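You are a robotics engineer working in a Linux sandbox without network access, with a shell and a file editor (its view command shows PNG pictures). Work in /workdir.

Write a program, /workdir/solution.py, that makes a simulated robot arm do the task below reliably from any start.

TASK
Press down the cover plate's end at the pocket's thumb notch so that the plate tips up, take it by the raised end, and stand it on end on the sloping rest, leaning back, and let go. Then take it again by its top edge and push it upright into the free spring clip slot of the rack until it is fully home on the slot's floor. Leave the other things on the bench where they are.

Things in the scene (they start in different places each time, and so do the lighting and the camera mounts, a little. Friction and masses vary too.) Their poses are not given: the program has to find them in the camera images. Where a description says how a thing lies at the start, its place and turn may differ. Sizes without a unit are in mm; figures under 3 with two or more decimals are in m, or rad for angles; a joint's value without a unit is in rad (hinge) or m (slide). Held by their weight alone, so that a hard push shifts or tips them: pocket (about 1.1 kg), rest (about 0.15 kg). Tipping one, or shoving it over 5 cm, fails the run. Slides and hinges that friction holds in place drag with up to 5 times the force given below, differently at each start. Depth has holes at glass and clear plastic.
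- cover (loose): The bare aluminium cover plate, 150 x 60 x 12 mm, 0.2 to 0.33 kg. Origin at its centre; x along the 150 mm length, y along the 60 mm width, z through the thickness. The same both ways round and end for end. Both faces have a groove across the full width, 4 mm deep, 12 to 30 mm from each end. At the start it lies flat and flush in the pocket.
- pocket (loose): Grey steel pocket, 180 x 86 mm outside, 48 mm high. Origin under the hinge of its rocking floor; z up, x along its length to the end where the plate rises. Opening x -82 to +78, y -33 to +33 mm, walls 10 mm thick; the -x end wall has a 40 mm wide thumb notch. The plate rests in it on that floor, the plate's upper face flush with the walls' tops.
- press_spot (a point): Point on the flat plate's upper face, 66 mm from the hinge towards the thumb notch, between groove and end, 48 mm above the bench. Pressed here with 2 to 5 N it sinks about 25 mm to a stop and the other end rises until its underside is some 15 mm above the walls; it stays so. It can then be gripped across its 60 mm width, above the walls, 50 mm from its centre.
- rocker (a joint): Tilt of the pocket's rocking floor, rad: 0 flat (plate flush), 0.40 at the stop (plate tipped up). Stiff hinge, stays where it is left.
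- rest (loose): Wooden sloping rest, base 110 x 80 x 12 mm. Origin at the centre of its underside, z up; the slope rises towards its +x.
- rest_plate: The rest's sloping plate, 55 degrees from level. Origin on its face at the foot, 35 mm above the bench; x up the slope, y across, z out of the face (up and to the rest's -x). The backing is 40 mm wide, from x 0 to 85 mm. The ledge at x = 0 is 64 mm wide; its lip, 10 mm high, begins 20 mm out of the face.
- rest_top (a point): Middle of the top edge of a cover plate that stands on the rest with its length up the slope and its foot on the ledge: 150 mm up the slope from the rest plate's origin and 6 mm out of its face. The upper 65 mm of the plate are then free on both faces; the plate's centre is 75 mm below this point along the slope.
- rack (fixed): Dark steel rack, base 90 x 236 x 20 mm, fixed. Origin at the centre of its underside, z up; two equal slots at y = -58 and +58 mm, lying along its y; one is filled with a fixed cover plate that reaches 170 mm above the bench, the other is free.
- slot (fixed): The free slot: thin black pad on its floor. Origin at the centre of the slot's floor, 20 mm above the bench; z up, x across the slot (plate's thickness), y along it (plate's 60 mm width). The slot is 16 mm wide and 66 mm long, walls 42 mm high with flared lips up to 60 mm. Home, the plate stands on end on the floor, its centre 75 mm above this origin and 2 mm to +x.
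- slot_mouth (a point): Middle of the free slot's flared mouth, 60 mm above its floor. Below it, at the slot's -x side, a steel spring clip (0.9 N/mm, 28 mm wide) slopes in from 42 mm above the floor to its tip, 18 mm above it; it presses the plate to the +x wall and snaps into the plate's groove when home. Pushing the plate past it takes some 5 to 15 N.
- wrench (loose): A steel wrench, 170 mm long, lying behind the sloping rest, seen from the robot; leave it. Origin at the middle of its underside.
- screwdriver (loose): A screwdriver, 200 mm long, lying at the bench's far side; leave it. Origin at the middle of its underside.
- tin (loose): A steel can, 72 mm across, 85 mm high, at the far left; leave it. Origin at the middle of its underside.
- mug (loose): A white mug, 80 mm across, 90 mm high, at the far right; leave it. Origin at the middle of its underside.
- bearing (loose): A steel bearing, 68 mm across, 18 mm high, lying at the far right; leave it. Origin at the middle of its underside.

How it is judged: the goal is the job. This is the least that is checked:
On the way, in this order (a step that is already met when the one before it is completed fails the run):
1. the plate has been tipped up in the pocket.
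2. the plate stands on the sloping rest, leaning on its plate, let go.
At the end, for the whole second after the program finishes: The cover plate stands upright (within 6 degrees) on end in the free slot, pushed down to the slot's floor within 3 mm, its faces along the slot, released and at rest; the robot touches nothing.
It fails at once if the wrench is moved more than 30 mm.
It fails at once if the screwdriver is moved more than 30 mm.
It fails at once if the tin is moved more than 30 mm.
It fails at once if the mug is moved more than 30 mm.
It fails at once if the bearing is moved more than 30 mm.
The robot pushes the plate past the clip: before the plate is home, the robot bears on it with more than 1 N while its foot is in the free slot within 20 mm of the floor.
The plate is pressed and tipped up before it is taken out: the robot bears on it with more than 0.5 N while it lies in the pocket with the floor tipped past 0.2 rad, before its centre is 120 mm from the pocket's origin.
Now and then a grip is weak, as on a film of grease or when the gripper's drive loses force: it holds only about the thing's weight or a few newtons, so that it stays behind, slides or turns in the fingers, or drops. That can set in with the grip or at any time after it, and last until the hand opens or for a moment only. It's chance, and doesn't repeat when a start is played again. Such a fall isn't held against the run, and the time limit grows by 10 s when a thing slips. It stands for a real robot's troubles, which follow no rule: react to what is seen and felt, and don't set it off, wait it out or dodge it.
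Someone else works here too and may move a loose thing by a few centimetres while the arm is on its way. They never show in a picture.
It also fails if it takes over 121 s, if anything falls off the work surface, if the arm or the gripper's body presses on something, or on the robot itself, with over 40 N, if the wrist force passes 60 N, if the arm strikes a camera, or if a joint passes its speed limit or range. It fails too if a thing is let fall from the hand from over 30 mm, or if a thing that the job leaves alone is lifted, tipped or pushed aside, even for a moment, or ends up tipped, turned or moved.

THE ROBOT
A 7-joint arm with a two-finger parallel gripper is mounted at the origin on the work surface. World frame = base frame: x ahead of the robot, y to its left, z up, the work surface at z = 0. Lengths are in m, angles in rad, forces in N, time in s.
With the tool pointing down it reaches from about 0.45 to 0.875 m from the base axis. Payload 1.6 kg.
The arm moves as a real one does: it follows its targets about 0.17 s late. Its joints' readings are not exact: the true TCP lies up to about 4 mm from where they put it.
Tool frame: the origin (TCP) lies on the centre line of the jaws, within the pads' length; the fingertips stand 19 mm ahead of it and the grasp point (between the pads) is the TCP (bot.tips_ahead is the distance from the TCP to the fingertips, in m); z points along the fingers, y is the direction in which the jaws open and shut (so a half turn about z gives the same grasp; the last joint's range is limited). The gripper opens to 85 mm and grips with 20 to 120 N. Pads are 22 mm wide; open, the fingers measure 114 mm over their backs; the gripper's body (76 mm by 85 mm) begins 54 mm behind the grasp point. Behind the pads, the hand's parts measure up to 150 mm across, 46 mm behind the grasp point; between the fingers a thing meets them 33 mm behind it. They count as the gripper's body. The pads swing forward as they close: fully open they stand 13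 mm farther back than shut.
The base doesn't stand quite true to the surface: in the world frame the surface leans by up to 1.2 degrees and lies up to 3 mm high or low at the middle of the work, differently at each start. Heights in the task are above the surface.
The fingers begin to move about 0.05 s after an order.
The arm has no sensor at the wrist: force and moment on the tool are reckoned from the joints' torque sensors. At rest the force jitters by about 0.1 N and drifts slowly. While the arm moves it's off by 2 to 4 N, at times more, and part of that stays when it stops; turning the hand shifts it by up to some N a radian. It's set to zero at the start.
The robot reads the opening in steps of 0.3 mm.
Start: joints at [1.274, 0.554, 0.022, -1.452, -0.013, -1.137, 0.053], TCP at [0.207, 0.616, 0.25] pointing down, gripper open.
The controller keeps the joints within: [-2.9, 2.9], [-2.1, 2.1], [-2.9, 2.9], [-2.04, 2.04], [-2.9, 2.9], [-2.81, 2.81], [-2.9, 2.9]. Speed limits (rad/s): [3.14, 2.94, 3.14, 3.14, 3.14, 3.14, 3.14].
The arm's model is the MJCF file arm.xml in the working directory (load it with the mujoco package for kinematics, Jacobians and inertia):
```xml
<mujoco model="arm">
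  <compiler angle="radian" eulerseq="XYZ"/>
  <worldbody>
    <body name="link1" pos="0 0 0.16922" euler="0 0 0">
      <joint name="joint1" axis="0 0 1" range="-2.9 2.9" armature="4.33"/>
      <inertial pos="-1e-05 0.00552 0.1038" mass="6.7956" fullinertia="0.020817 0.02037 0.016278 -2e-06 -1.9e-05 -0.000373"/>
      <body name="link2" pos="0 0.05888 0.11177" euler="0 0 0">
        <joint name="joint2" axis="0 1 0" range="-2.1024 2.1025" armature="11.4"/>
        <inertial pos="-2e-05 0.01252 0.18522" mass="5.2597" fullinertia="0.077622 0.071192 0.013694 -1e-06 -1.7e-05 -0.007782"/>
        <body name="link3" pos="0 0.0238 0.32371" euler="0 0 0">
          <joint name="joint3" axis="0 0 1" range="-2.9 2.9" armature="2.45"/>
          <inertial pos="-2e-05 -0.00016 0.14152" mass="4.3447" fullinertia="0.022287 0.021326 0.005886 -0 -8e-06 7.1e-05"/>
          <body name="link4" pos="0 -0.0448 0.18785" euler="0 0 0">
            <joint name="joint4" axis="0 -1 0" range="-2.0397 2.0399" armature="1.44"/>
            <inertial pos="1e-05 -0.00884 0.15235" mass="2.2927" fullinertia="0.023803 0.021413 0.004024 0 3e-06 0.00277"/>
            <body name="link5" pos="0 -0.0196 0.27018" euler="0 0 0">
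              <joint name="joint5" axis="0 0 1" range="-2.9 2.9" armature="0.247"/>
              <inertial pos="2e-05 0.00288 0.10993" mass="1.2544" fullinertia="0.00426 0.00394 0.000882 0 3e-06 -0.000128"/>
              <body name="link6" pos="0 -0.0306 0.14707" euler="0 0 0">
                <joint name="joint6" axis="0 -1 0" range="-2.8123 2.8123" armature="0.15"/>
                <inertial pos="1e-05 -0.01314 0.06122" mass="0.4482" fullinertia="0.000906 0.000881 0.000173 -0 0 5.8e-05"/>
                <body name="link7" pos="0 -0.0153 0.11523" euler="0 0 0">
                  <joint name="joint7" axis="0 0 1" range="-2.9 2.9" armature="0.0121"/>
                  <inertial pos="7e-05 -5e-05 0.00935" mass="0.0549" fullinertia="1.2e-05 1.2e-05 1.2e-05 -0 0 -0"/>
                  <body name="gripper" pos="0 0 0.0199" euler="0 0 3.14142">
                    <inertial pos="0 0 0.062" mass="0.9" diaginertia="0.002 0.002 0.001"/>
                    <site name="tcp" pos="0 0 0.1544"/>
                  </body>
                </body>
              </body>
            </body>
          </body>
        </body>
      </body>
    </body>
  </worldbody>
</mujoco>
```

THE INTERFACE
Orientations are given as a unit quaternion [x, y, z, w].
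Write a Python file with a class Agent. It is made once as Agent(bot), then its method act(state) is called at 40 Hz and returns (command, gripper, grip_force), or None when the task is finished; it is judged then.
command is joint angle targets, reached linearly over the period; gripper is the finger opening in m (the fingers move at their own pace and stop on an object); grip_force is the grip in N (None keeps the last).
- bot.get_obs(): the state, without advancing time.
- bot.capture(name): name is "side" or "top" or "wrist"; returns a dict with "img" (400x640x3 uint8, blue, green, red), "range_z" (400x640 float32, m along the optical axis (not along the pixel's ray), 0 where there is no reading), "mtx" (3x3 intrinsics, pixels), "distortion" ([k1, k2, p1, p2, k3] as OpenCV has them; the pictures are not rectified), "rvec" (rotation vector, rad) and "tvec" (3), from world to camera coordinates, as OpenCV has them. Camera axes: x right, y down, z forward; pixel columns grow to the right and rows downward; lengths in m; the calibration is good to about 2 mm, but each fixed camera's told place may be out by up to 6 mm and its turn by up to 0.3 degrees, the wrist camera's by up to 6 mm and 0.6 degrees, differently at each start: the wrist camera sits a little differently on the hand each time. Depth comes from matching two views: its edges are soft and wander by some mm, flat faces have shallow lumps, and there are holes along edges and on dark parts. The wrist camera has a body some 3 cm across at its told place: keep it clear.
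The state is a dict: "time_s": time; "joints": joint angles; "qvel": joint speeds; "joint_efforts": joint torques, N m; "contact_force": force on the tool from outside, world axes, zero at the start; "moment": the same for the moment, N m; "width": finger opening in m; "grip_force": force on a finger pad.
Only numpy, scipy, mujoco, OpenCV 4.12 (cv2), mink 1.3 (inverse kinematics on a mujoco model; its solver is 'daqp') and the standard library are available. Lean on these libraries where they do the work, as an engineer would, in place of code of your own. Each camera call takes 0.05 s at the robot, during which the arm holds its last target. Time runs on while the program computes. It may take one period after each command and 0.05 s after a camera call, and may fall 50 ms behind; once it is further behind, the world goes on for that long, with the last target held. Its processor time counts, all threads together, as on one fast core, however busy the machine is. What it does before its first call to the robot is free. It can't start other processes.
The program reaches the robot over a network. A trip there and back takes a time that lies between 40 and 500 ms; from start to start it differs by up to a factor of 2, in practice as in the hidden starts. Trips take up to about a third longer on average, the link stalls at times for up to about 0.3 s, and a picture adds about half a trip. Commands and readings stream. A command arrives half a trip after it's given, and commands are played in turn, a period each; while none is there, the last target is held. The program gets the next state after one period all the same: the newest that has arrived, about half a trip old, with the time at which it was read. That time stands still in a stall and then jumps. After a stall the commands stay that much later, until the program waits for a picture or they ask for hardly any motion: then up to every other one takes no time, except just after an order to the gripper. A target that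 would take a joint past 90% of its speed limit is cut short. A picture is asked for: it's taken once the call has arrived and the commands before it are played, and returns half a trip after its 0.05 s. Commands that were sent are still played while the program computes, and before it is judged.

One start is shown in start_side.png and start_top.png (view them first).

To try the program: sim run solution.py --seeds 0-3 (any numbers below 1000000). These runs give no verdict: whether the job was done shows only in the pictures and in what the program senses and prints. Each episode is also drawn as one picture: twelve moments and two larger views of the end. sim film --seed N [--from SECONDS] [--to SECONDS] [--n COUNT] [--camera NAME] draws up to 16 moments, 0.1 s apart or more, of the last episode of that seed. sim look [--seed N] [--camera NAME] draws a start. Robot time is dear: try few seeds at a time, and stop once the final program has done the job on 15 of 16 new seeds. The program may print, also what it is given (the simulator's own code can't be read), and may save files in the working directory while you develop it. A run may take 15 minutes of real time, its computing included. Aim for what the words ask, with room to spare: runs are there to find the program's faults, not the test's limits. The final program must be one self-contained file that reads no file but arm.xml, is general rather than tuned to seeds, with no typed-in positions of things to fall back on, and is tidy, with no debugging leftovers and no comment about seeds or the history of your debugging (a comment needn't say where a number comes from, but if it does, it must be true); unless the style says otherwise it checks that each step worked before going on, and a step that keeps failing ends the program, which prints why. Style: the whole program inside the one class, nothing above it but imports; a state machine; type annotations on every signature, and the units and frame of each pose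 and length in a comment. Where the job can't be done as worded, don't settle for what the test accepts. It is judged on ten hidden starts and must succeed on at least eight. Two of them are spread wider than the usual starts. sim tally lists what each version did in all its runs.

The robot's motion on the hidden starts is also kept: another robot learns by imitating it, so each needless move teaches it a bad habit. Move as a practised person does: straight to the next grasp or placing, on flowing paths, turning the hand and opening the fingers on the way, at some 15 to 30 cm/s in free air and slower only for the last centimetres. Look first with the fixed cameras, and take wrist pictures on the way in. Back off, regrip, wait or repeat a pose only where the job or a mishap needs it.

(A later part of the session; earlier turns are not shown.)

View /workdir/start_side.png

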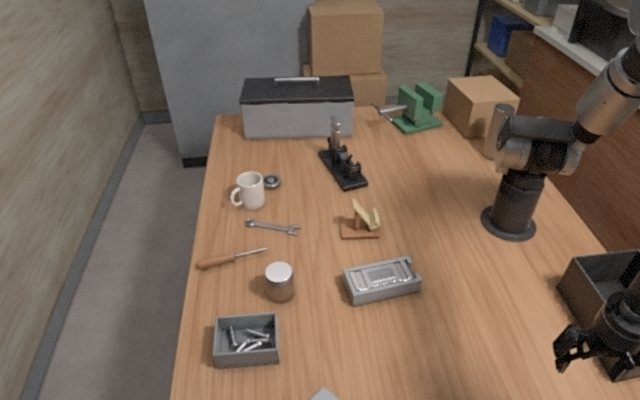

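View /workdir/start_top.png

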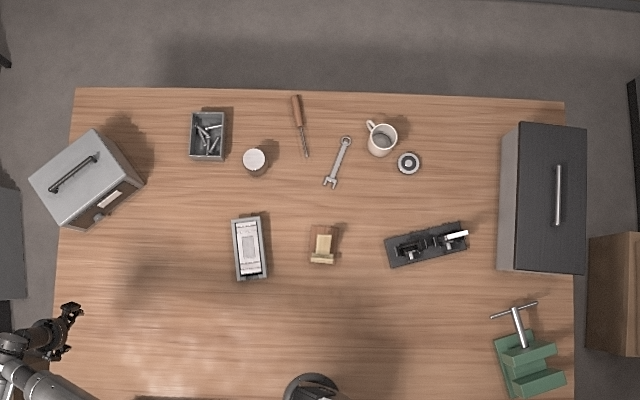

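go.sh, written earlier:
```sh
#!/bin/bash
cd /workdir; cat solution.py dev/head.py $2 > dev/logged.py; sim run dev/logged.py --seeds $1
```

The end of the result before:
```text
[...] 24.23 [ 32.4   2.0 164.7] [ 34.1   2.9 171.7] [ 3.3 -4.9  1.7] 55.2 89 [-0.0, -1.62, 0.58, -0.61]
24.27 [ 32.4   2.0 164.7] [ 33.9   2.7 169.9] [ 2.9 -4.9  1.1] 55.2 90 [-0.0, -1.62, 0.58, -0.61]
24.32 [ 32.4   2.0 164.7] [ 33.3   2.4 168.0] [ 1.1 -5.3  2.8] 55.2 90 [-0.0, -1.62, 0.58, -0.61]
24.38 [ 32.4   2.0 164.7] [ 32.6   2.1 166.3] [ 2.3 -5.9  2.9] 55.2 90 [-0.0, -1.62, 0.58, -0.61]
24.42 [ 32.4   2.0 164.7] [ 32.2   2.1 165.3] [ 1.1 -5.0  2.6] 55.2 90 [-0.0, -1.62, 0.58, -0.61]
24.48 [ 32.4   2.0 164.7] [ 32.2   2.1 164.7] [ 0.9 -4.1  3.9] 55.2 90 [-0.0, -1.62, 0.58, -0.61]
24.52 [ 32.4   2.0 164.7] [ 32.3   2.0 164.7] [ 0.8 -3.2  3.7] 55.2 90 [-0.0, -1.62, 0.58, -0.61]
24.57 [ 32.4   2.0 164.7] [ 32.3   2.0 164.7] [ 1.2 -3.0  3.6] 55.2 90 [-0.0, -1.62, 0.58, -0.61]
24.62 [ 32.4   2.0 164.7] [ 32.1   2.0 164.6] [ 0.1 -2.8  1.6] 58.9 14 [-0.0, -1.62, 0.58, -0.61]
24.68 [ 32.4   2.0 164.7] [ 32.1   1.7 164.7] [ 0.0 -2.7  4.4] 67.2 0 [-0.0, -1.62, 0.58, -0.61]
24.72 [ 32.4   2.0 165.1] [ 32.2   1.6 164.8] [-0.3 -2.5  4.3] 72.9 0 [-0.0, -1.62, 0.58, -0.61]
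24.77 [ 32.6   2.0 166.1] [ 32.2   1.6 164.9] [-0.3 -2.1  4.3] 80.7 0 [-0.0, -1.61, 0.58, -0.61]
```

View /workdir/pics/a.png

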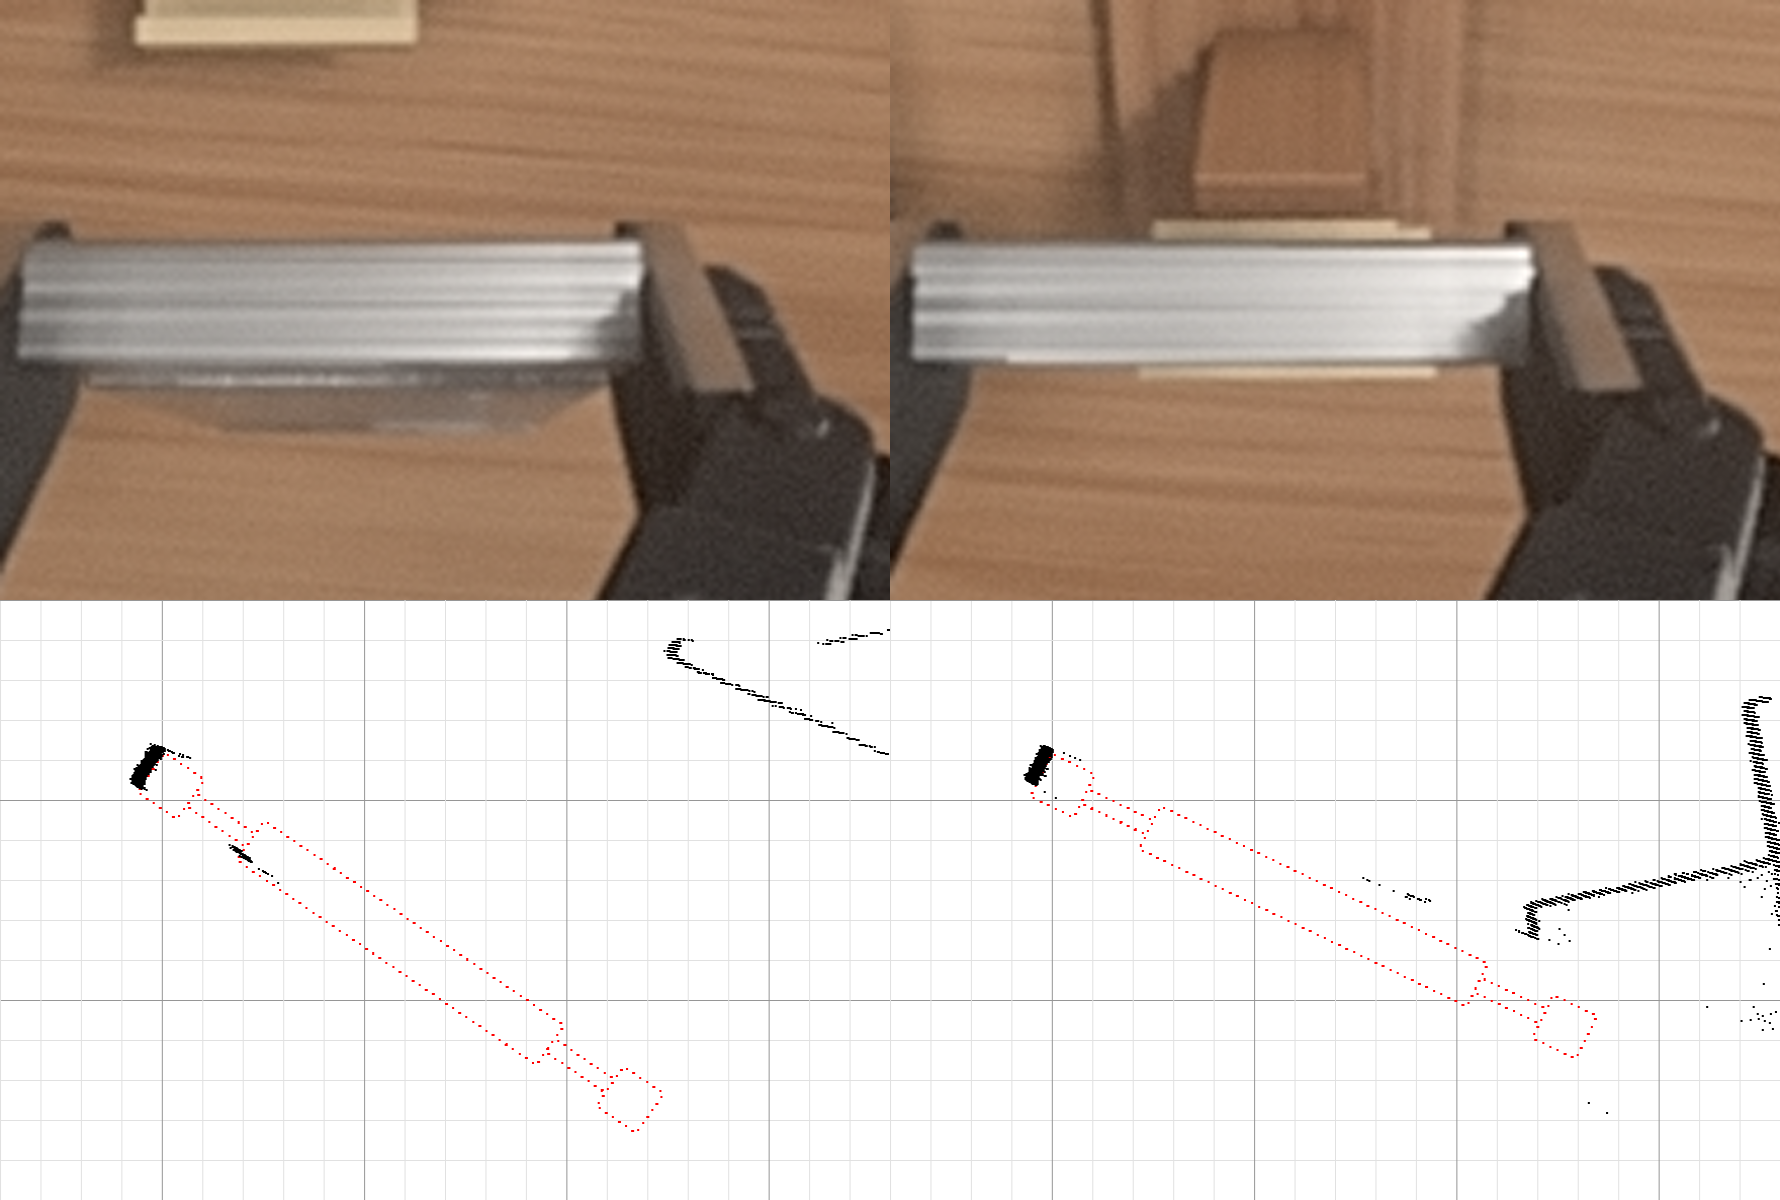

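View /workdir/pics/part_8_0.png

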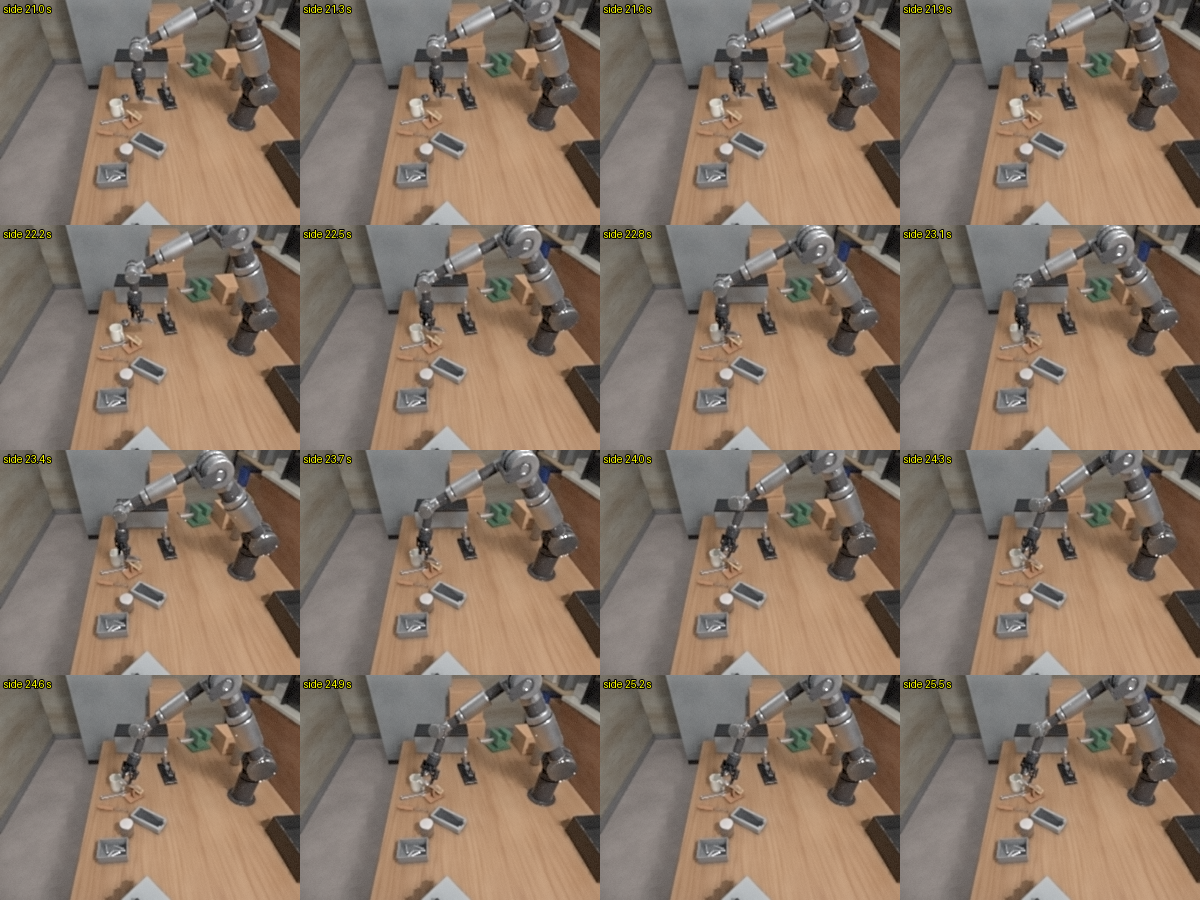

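```bash
cd /workdir && cat > /tmp/e.py <<'E'
import sys; sys.path.insert(0,'dev')
from ed import *
edit([("_plate_on_rest(0.028, 0.007, lean)","_plate_on_rest(0.030, 0.005, lean)"),
("_plate_on_rest(0.015, 0.003, lean)","_plate_on_rest(0.015, 0.0015, lean)"),
("_plate_on_rest(0.0035, 0.0015, lean)","_plate_on_rest(0.0035, 0.001, lean)"),
('''        # The rest may be moved, or the plate slip, up to the last moment: look again just short of contact.
        # The hand stays upright until then, which lets the camera see under the plate.
''','''        # The rest may be moved, or the plate slip, on the way down: look again 0.03 m short of contact.
        # The hand keeps its attitude until then, which lets the camera see under the plate.
'''),
])
E
python /tmp/e.py; awk 'length>120{print FNR": "length}' solution.py; sed -n '/def _take(/,/def _regrip/p' solution.py; sim run solution.py --seeds 200-203 && python dev/ends.py 200 201 202 203
```

```text
    def _take(self) -> Generator[None, None, str]:
        """Comes up to the plate, looks at it from close by and grips it, across its width if it can."""
        in_pocket = self._is_in_pocket(self.plate)
        plan = self._plan_first_grip()
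        if plan is None:        # a better view may show room for the fingers
            hover, opening = self._lookout(self.plate[:3, 3]), self.OPEN
        else:
            hover, opening = self._backed(plan[0], 0.058), plan[2]
        rise = self._rise(self.WALL_TOP + 0.040)
        if not (yield from self._move(rise + self._transit(hover, rise), opening=opening)):
            return self._setback("the hand met something on the way to the plate", "find")
        yield from self._look_wrist()
        for name in ["pocket"] if in_pocket else self.poses:
            self._relocate(name)
        guesses = self._pocket_guesses() if in_pocket else self._around(self.plate, 0.02, 0.004, 0.1, 3)
        if not self._refine_plate(guesses):
            return self._setback("the plate is not where it was expected", "find")
        if self._needs_pressing():
            self.press_z = max(self.press_z - 0.0015, self.PRESS_Z - 0.003)
            return self._setback("the plate has not tipped up fully", "press")
        plan = self._plan_first_grip()
        if plan is None:
            return self._setback("there is no room to grip the plate", "find")
        grasp, size, self.opening = plan
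        hover = self._backed(grasp, 0.058)
        off = np.abs(hover - self._tool())
        detour = self._transit(hover) if off[:3, :3].max() > 0.3 or off[:3, 3].max() > 0.05 else []
        route = [(self._backed(grasp, 0.040), self.NEAR), (self._backed(grasp, 0.008), self.NEAR), (grasp, self.SLOW)]
        if not (yield from self._move(detour + route, force=18.0)):
            return self._setback("the hand met something on the way to the plate", "find")
        if not (yield from self._grip(size, self.FIRM)):
            return self._setback("the fingers have no hold on the plate", "find")
        return "stand"

    def _stand(self) -> Generator[None, None, str]:
        """Carries the plate to the rest, sets its foot on the ledge, leans it back and lets go."""
        side = np.sign(self._into(self.poses["rest"], self._tool()[:3, 3])[1])
        hovers = [self._rest_lookout(side * aside) for aside in (0.03, 0.12)]
        if not (yield from self._carry(self._lift(0.012, 0.012, 0.14), hovers, "rest")):
            return self._setback(self.trouble, "find" if self._lost() else "stand")

        # The rest may be moved, or the plate slip, on the way down: look again 0.03 m short of contact.
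        # The hand keeps its attitude until then, which lets the camera see under the plate.
        pinched = self.held_width != self.WIDTH
        lean = 0.0 if pinched else self._held_lean(-0.40)
        poised = self._holding(self._plate_on_rest(0.030, 0.030 + 0.055 * max(-lean, 0), lean))
        route = self._transit(self._shifted(poised, (0, 0, 0.05))) if pinched else []
        if not (yield from self._measure(route + [(poised, self.FREE)], "rest")):
            return self._setback(self.trouble, "find" if self._lost() else "stand")

        # A plate that has swung down in the fingers comes in steeply and is then leaned back.
        lean = 0.02 if pinched else self._held_lean(0.02)
        route = [(self._holding(self._plate_on_rest(0.030, 0.005, lean)), self.NEAR),
                 (self._holding(self._plate_on_rest(0.015, 0.0015, lean)), self.NEAR),
                 (self._holding(self._plate_on_rest(0.0035, 0.001, lean)), self.SLOW),
                 (self._holding(self._plate_on_rest(0.002, 0.001)), self.NEAR)]
        yield from self._move(route, force=15.0)
        if self._lost():
            return self._setback("the plate slipped out of the fingers", "find")
        if np.linalg.norm((self._tool() - route[-1][0])[:3, 3]) > 0.010:
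            return self._setback("the plate met something above the ledge", "stand")
        yield from self._release(self.AJAR if pinched else self.OPEN)
        self.plate = self._plate_on_rest()
        return "regrip"

    def _regrip(self) -> Generator[None, None, str]:
seed 200: ran (28.73 s, 0.44 s of it while the program computed)
  peaks (forces smoothed over 0.04 s; joint_speed as a share of its limit): {'wrist_N': 11.59, 'joint_speed': 0.47}
  printed:
    The plate is home in the slot.
seed 201: ran (25.98 s, 0.38 s of it while the program computed)
  peaks (forces smoothed over 0.04 s; joint_speed as a share of its limit): {'wrist_N': 10.85, 'joint_speed': 0.48}
  printed:
    The plate is home in the slot.
seed 202: ran (27.82 s, 0.38 s of it while the program computed)
  peaks (forces smoothed over 0.04 s; joint_speed as a share of its limit): {'wrist_N': 9.93, 'joint_speed': 0.48}
  printed:
    The plate is home in the slot.
seed 203: ran (29.94 s, 0.37 s of it while the program computed)
  peaks (forces smoothed over 0.04 s; joint_speed as a share of its limit): {'wrist_N': 10.47, 'joint_speed': 0.56}
  printed:
    The plate is home in the slot.
seed 200 drawn, picture: /workdir/pics/film_49_200.png
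seed 201 drawn, picture: /workdir/pics/film_49_201.png
seed 202 drawn, picture: /workdir/pics/film_49_202.png
seed 203 drawn, picture: /workdir/pics/film_49_203.png
4 run
```

View /workdir/pics/ends.png

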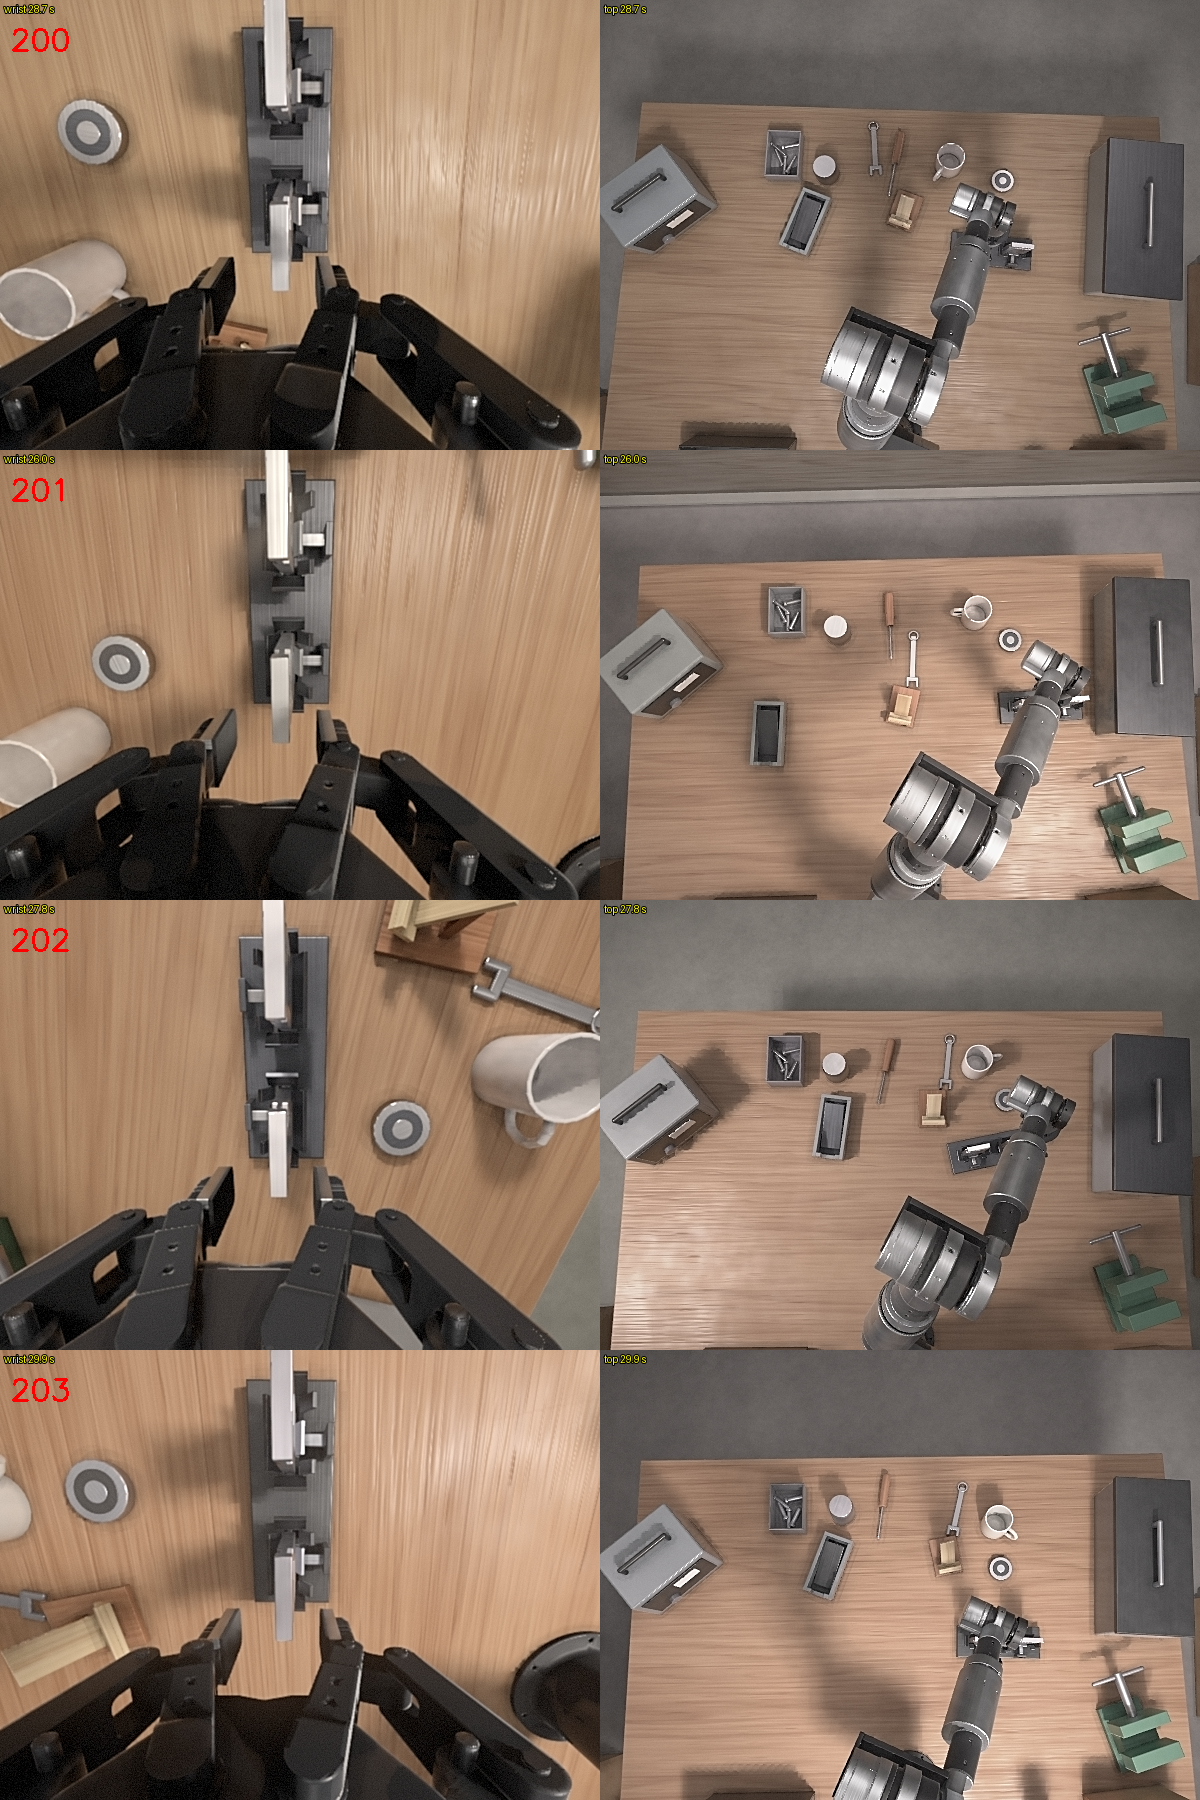

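```bash
cd /workdir && sim run solution.py --seeds 204-207 && python dev/ends.py 204 205 206 207; sim tally | tail -1
```

View /workdir/pics/ends.png

```text
seed 204: ran (27.62 s, 0.4 s of it while the program computed)
  peaks (forces smoothed over 0.04 s; joint_speed as a share of its limit): {'wrist_N': 10.83, 'joint_speed': 0.46}
  printed:
    The plate is home in the slot.
seed 205: stopped at 19.17 s: the force at the wrist passed 60 N (19.17 s, 0.4 s of it while the program computed)
  peaks (forces smoothed over 0.04 s; joint_speed as a share of its limit): {'wrist_N': 60.56, 'joint_speed': 0.7}; upsets: ['rest was moved 21 mm at 11.8 s']
seed 206: ran (26.12 s, 0.39 s of it while the program computed)
  peaks (forces smoothed over 0.04 s; joint_speed as a share of its limit): {'wrist_N': 12.01, 'joint_speed': 0.52}; upsets: ['rest was moved 22 mm at 12.1 s']
  printed:
    The plate is home in the slot.
seed 207: ran (28.22 s, 0.33 s of it while the program computed)
  peaks (forces smoothed over 0.04 s; joint_speed as a share of its limit): {'wrist_N': 10.66, 'joint_speed': 0.54}; upsets: ['rest was moved 16 mm at 10.6 s']
  printed:
    The plate is home in the slot.
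seed 204 drawn, picture: /workdir/pics/film_53_204.png
seed 205 drawn, picture: /workdir/pics/film_53_205.png
seed 206 drawn, picture: /workdir/pics/film_53_206.png
seed 207 drawn, picture: /workdir/pics/film_53_207.png
4 run
version 16, solution.py as it stands: 8 runs, on seeds 200-207; peak wrist force 61 N, highest fall 0 mm, largest shift of a thing to be left alone 0 mm
```

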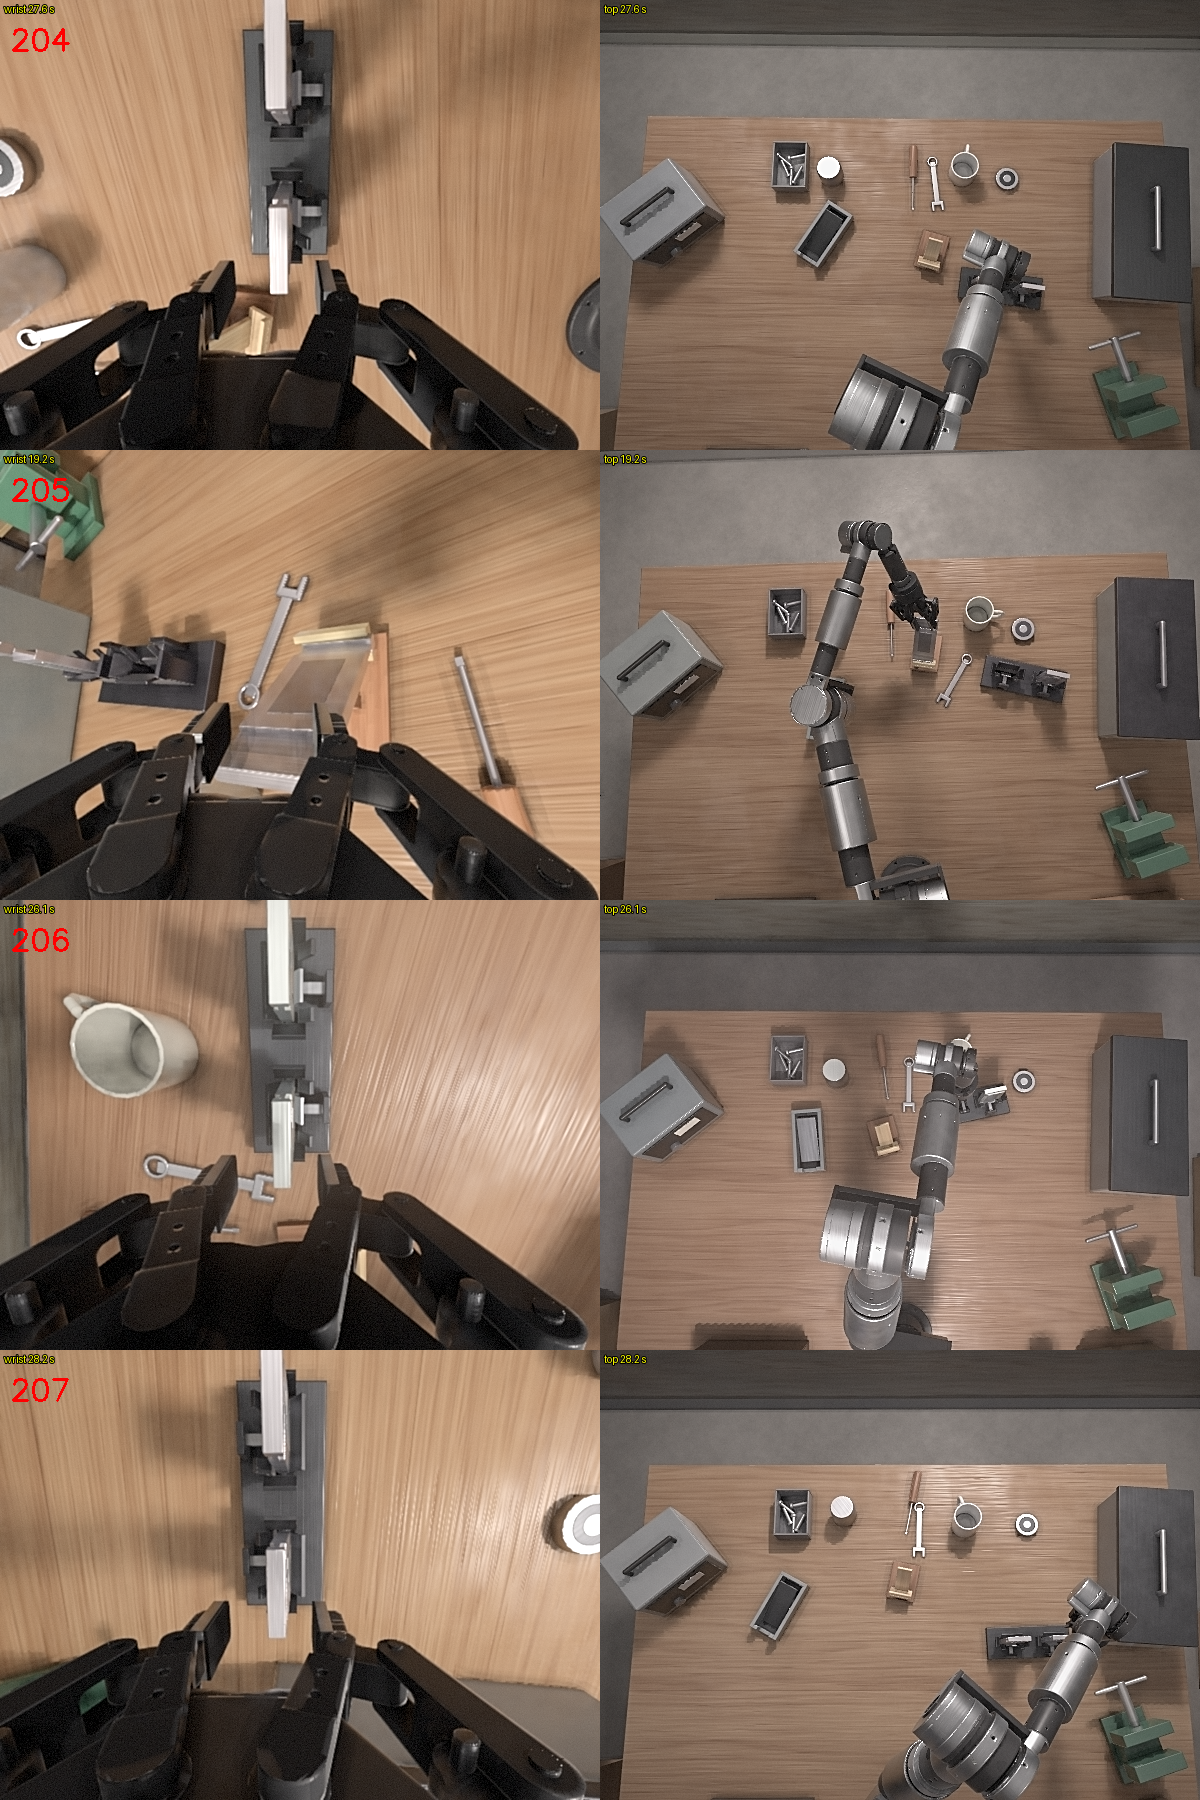

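```bash
cd /workdir && sim film --seed 205 --from 14.5 --to 19.1 --n 16 --camera top; dev/go.sh 205
```

```text
picture: /workdir/pics/part_9_205.png
seed 205: ran (26.17 s, 0.5 s of it while the program computed)
  peaks (forces smoothed over 0.04 s; joint_speed as a share of its limit): {'wrist_N': 11.01, 'joint_speed': 0.52}; upsets: ['rest was moved 21 mm at 11.8 s']
  printed:
    [0.0] survey
    ID 38181 shift [-4.8  2.6  3.3]
       pocket [501.9 227.5] -7 miss 0.18
       rest [636.7 -34. ] 3 miss 0.09
       rack [ 575. -339.] -13 miss 0.27
    [0.8] press
       pocket True [-2.5 -0.8  0. ] [ 0.   0.  -2.2] sup 69
    [5.4] take
       pocket True [-0.6  1.7  0. ] [0.  0.  0.1] sup 134
       plate True [-0.6  0.4  0.5] [0.  0.5 0.1] sup 94
    [8.7] stand
       held True [-0.6 -0.  -1. ] [-0.  -0.2 -0. ] sup 58 w 57.8
       rest True [-1.1 -0.7  0. ] [ 0.   0.  -4.9] sup 92
       held True [-0.1 -0.  -0.1] [-0.  -0.1 -0. ] sup 58 w 57.8
       rest True [ -1.  -19.1   0. ] [ 0.   0.  -0.3] sup 40
    [14.2] regrip
       rest True [-2.5 -1.4  0. ] [0. 0. 0.] sup 82
       plate True [-0.2 -1.7  0.9] [-0.1  0.8 -0.1] sup 27
    [18.2] insert
       turn [ 0.7  0.  -0. ]
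       held True [ 0.1 -0.3  0. ] [-0.  -0.   0.4] sup 15 w 11.4
       rack True [-0.6 -2.1  0. ] [ 0.   0.  -1.9] sup 198
    [20.4] push
    [23.4] check
       rack True [-0. -1.  0.] [0.  0.  0.1] sup 158
       plate True [0.3 1.1 0.4] [-0.   0.8  0.1] sup 15
    The plate is home in the slot.
       F press:8 take:7 stand:16 regrip:4 insert:5 push:10 check:3
seed 205 drawn, picture: /workdir/pics/film_54_205.png
1 run
```

View /workdir/pics/part_9_205.png

```bash
cd /workdir && cat > dev/t8.py <<'E'
from sc import *
L,V=load(38181);k=[j for j,v in enumerate(V) if v['state']=='regrip'][0];a=restore(V,k);a.plate=V[k]['items'][-1][1];print('free',a.free_side,'q',a.arm.q)
for lean,side in __import__('itertools').product(np.radians([0,10,-10,20,-20,30,-30]),(-a.free_side,a.free_side)):
    g=a._pinch(lean,side);h=a._shifted(a.plate@g,a.plate[:3,0]*.058)
    print(round(np.degrees(lean)),side,'hid',abs((g@a.mount)[1,3])<.05,round(a._strain(h),2),round(a._strain(a._plate_in_slot(0.)@g),2),a._joints_for(h).round(2))
print(np.linalg.inv(a.plate)@V[k]['tool'])
E
python dev/t8.py
```

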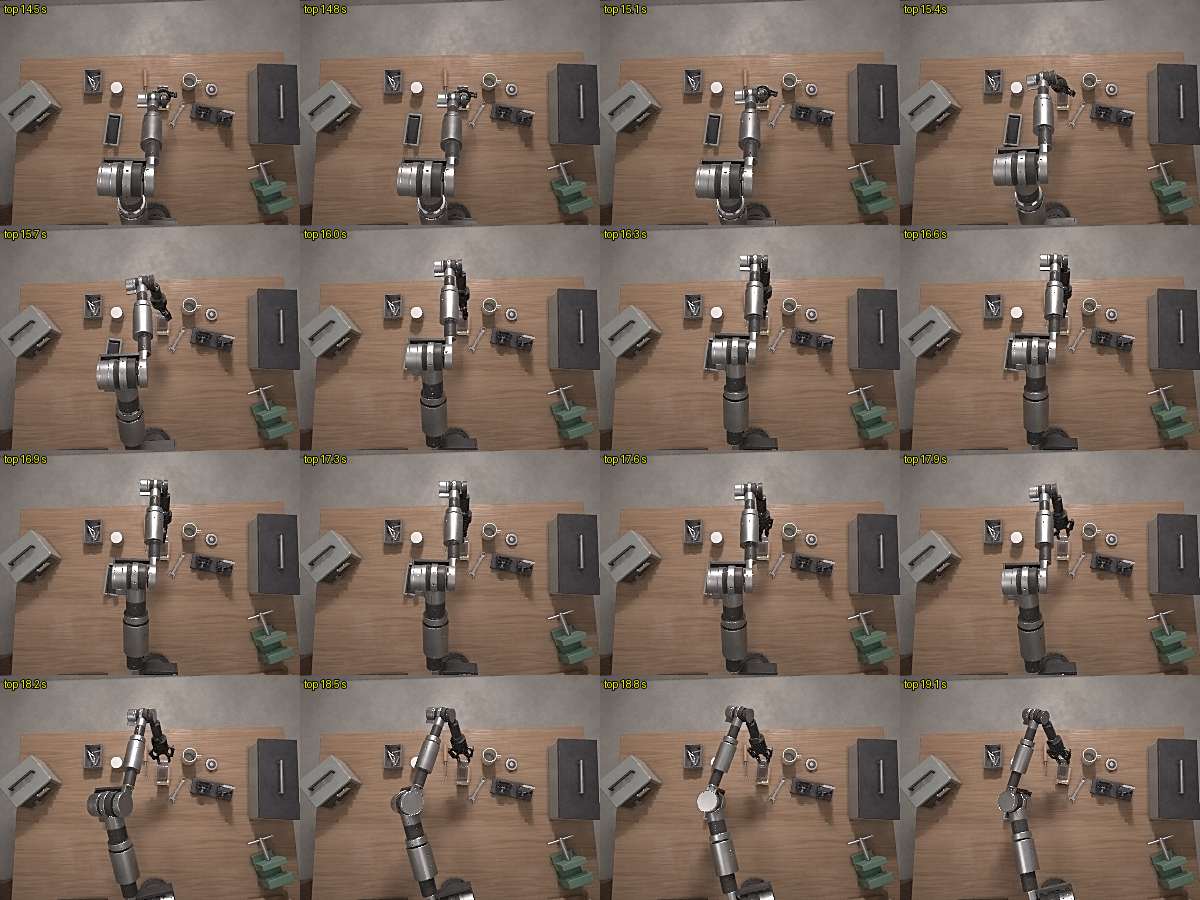

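```text
free 1.0 q [-0.0437  1.0787  0.     -0.6935  0.0033 -1.9757  1.5713]
0 -1.0 hid False 0.0 0.0 [-0.04  1.13  0.   -0.61 -0.   -2.02  1.58]
0 1.0 hid False 0.0 0.0 [-0.04  1.13  0.   -0.61 -0.   -2.02 -1.56]
10 -1.0 hid True 0.0 0.0 [ 0.02  1.13  0.   -0.65 -0.16 -1.99  1.56]
10 1.0 hid False 0.0 0.0 [ 0.02  1.13  0.   -0.65 -0.16 -1.99 -1.58]
-10 -1.0 hid False 0.0 0.0 [-0.1   1.13  0.   -0.59  0.16 -2.03  1.6 ]
-10 1.0 hid True 0.0 0.0 [-0.1   1.13  0.   -0.59  0.16 -2.03 -1.54]
20 -1.0 hid True 0.0 0.0 [ 0.07  1.12  0.   -0.71 -0.31 -1.95  1.56]
20 1.0 hid False 0.0 0.0 [ 0.07  1.12  0.   -0.71 -0.31 -1.95 -1.58]
-20 -1.0 hid False 0.0 0.0 [-0.16  1.13  0.   -0.6   0.31 -2.03  1.62]
-20 1.0 hid True 0.0 0.0 [-0.16  1.13  0.   -0.6   0.31 -2.03 -1.52]
30 -1.0 hid True 0.0 0.0 [ 0.12  1.11  0.   -0.78 -0.45 -1.9   1.57]
30 1.0 hid False 0.0 0.0 [ 0.12  1.11  0.   -0.78 -0.45 -1.9  -1.57]
-30 -1.0 hid False 0.0 0.0 [-0.22  1.13  0.   -0.64  0.46 -2.01  1.64]
-30 1.0 hid True 0.0 0.0 [-0.22  1.13  0.   -0.64  0.46 -2.01 -1.51]
[[ 0.0065 -0.0229 -0.9997  0.1103]
 [-0.9997 -0.0256 -0.0059 -0.0007]
 [-0.0255  0.9994 -0.0231  0.0141]
 [ 0.      0.      0.      1.    ]]
```

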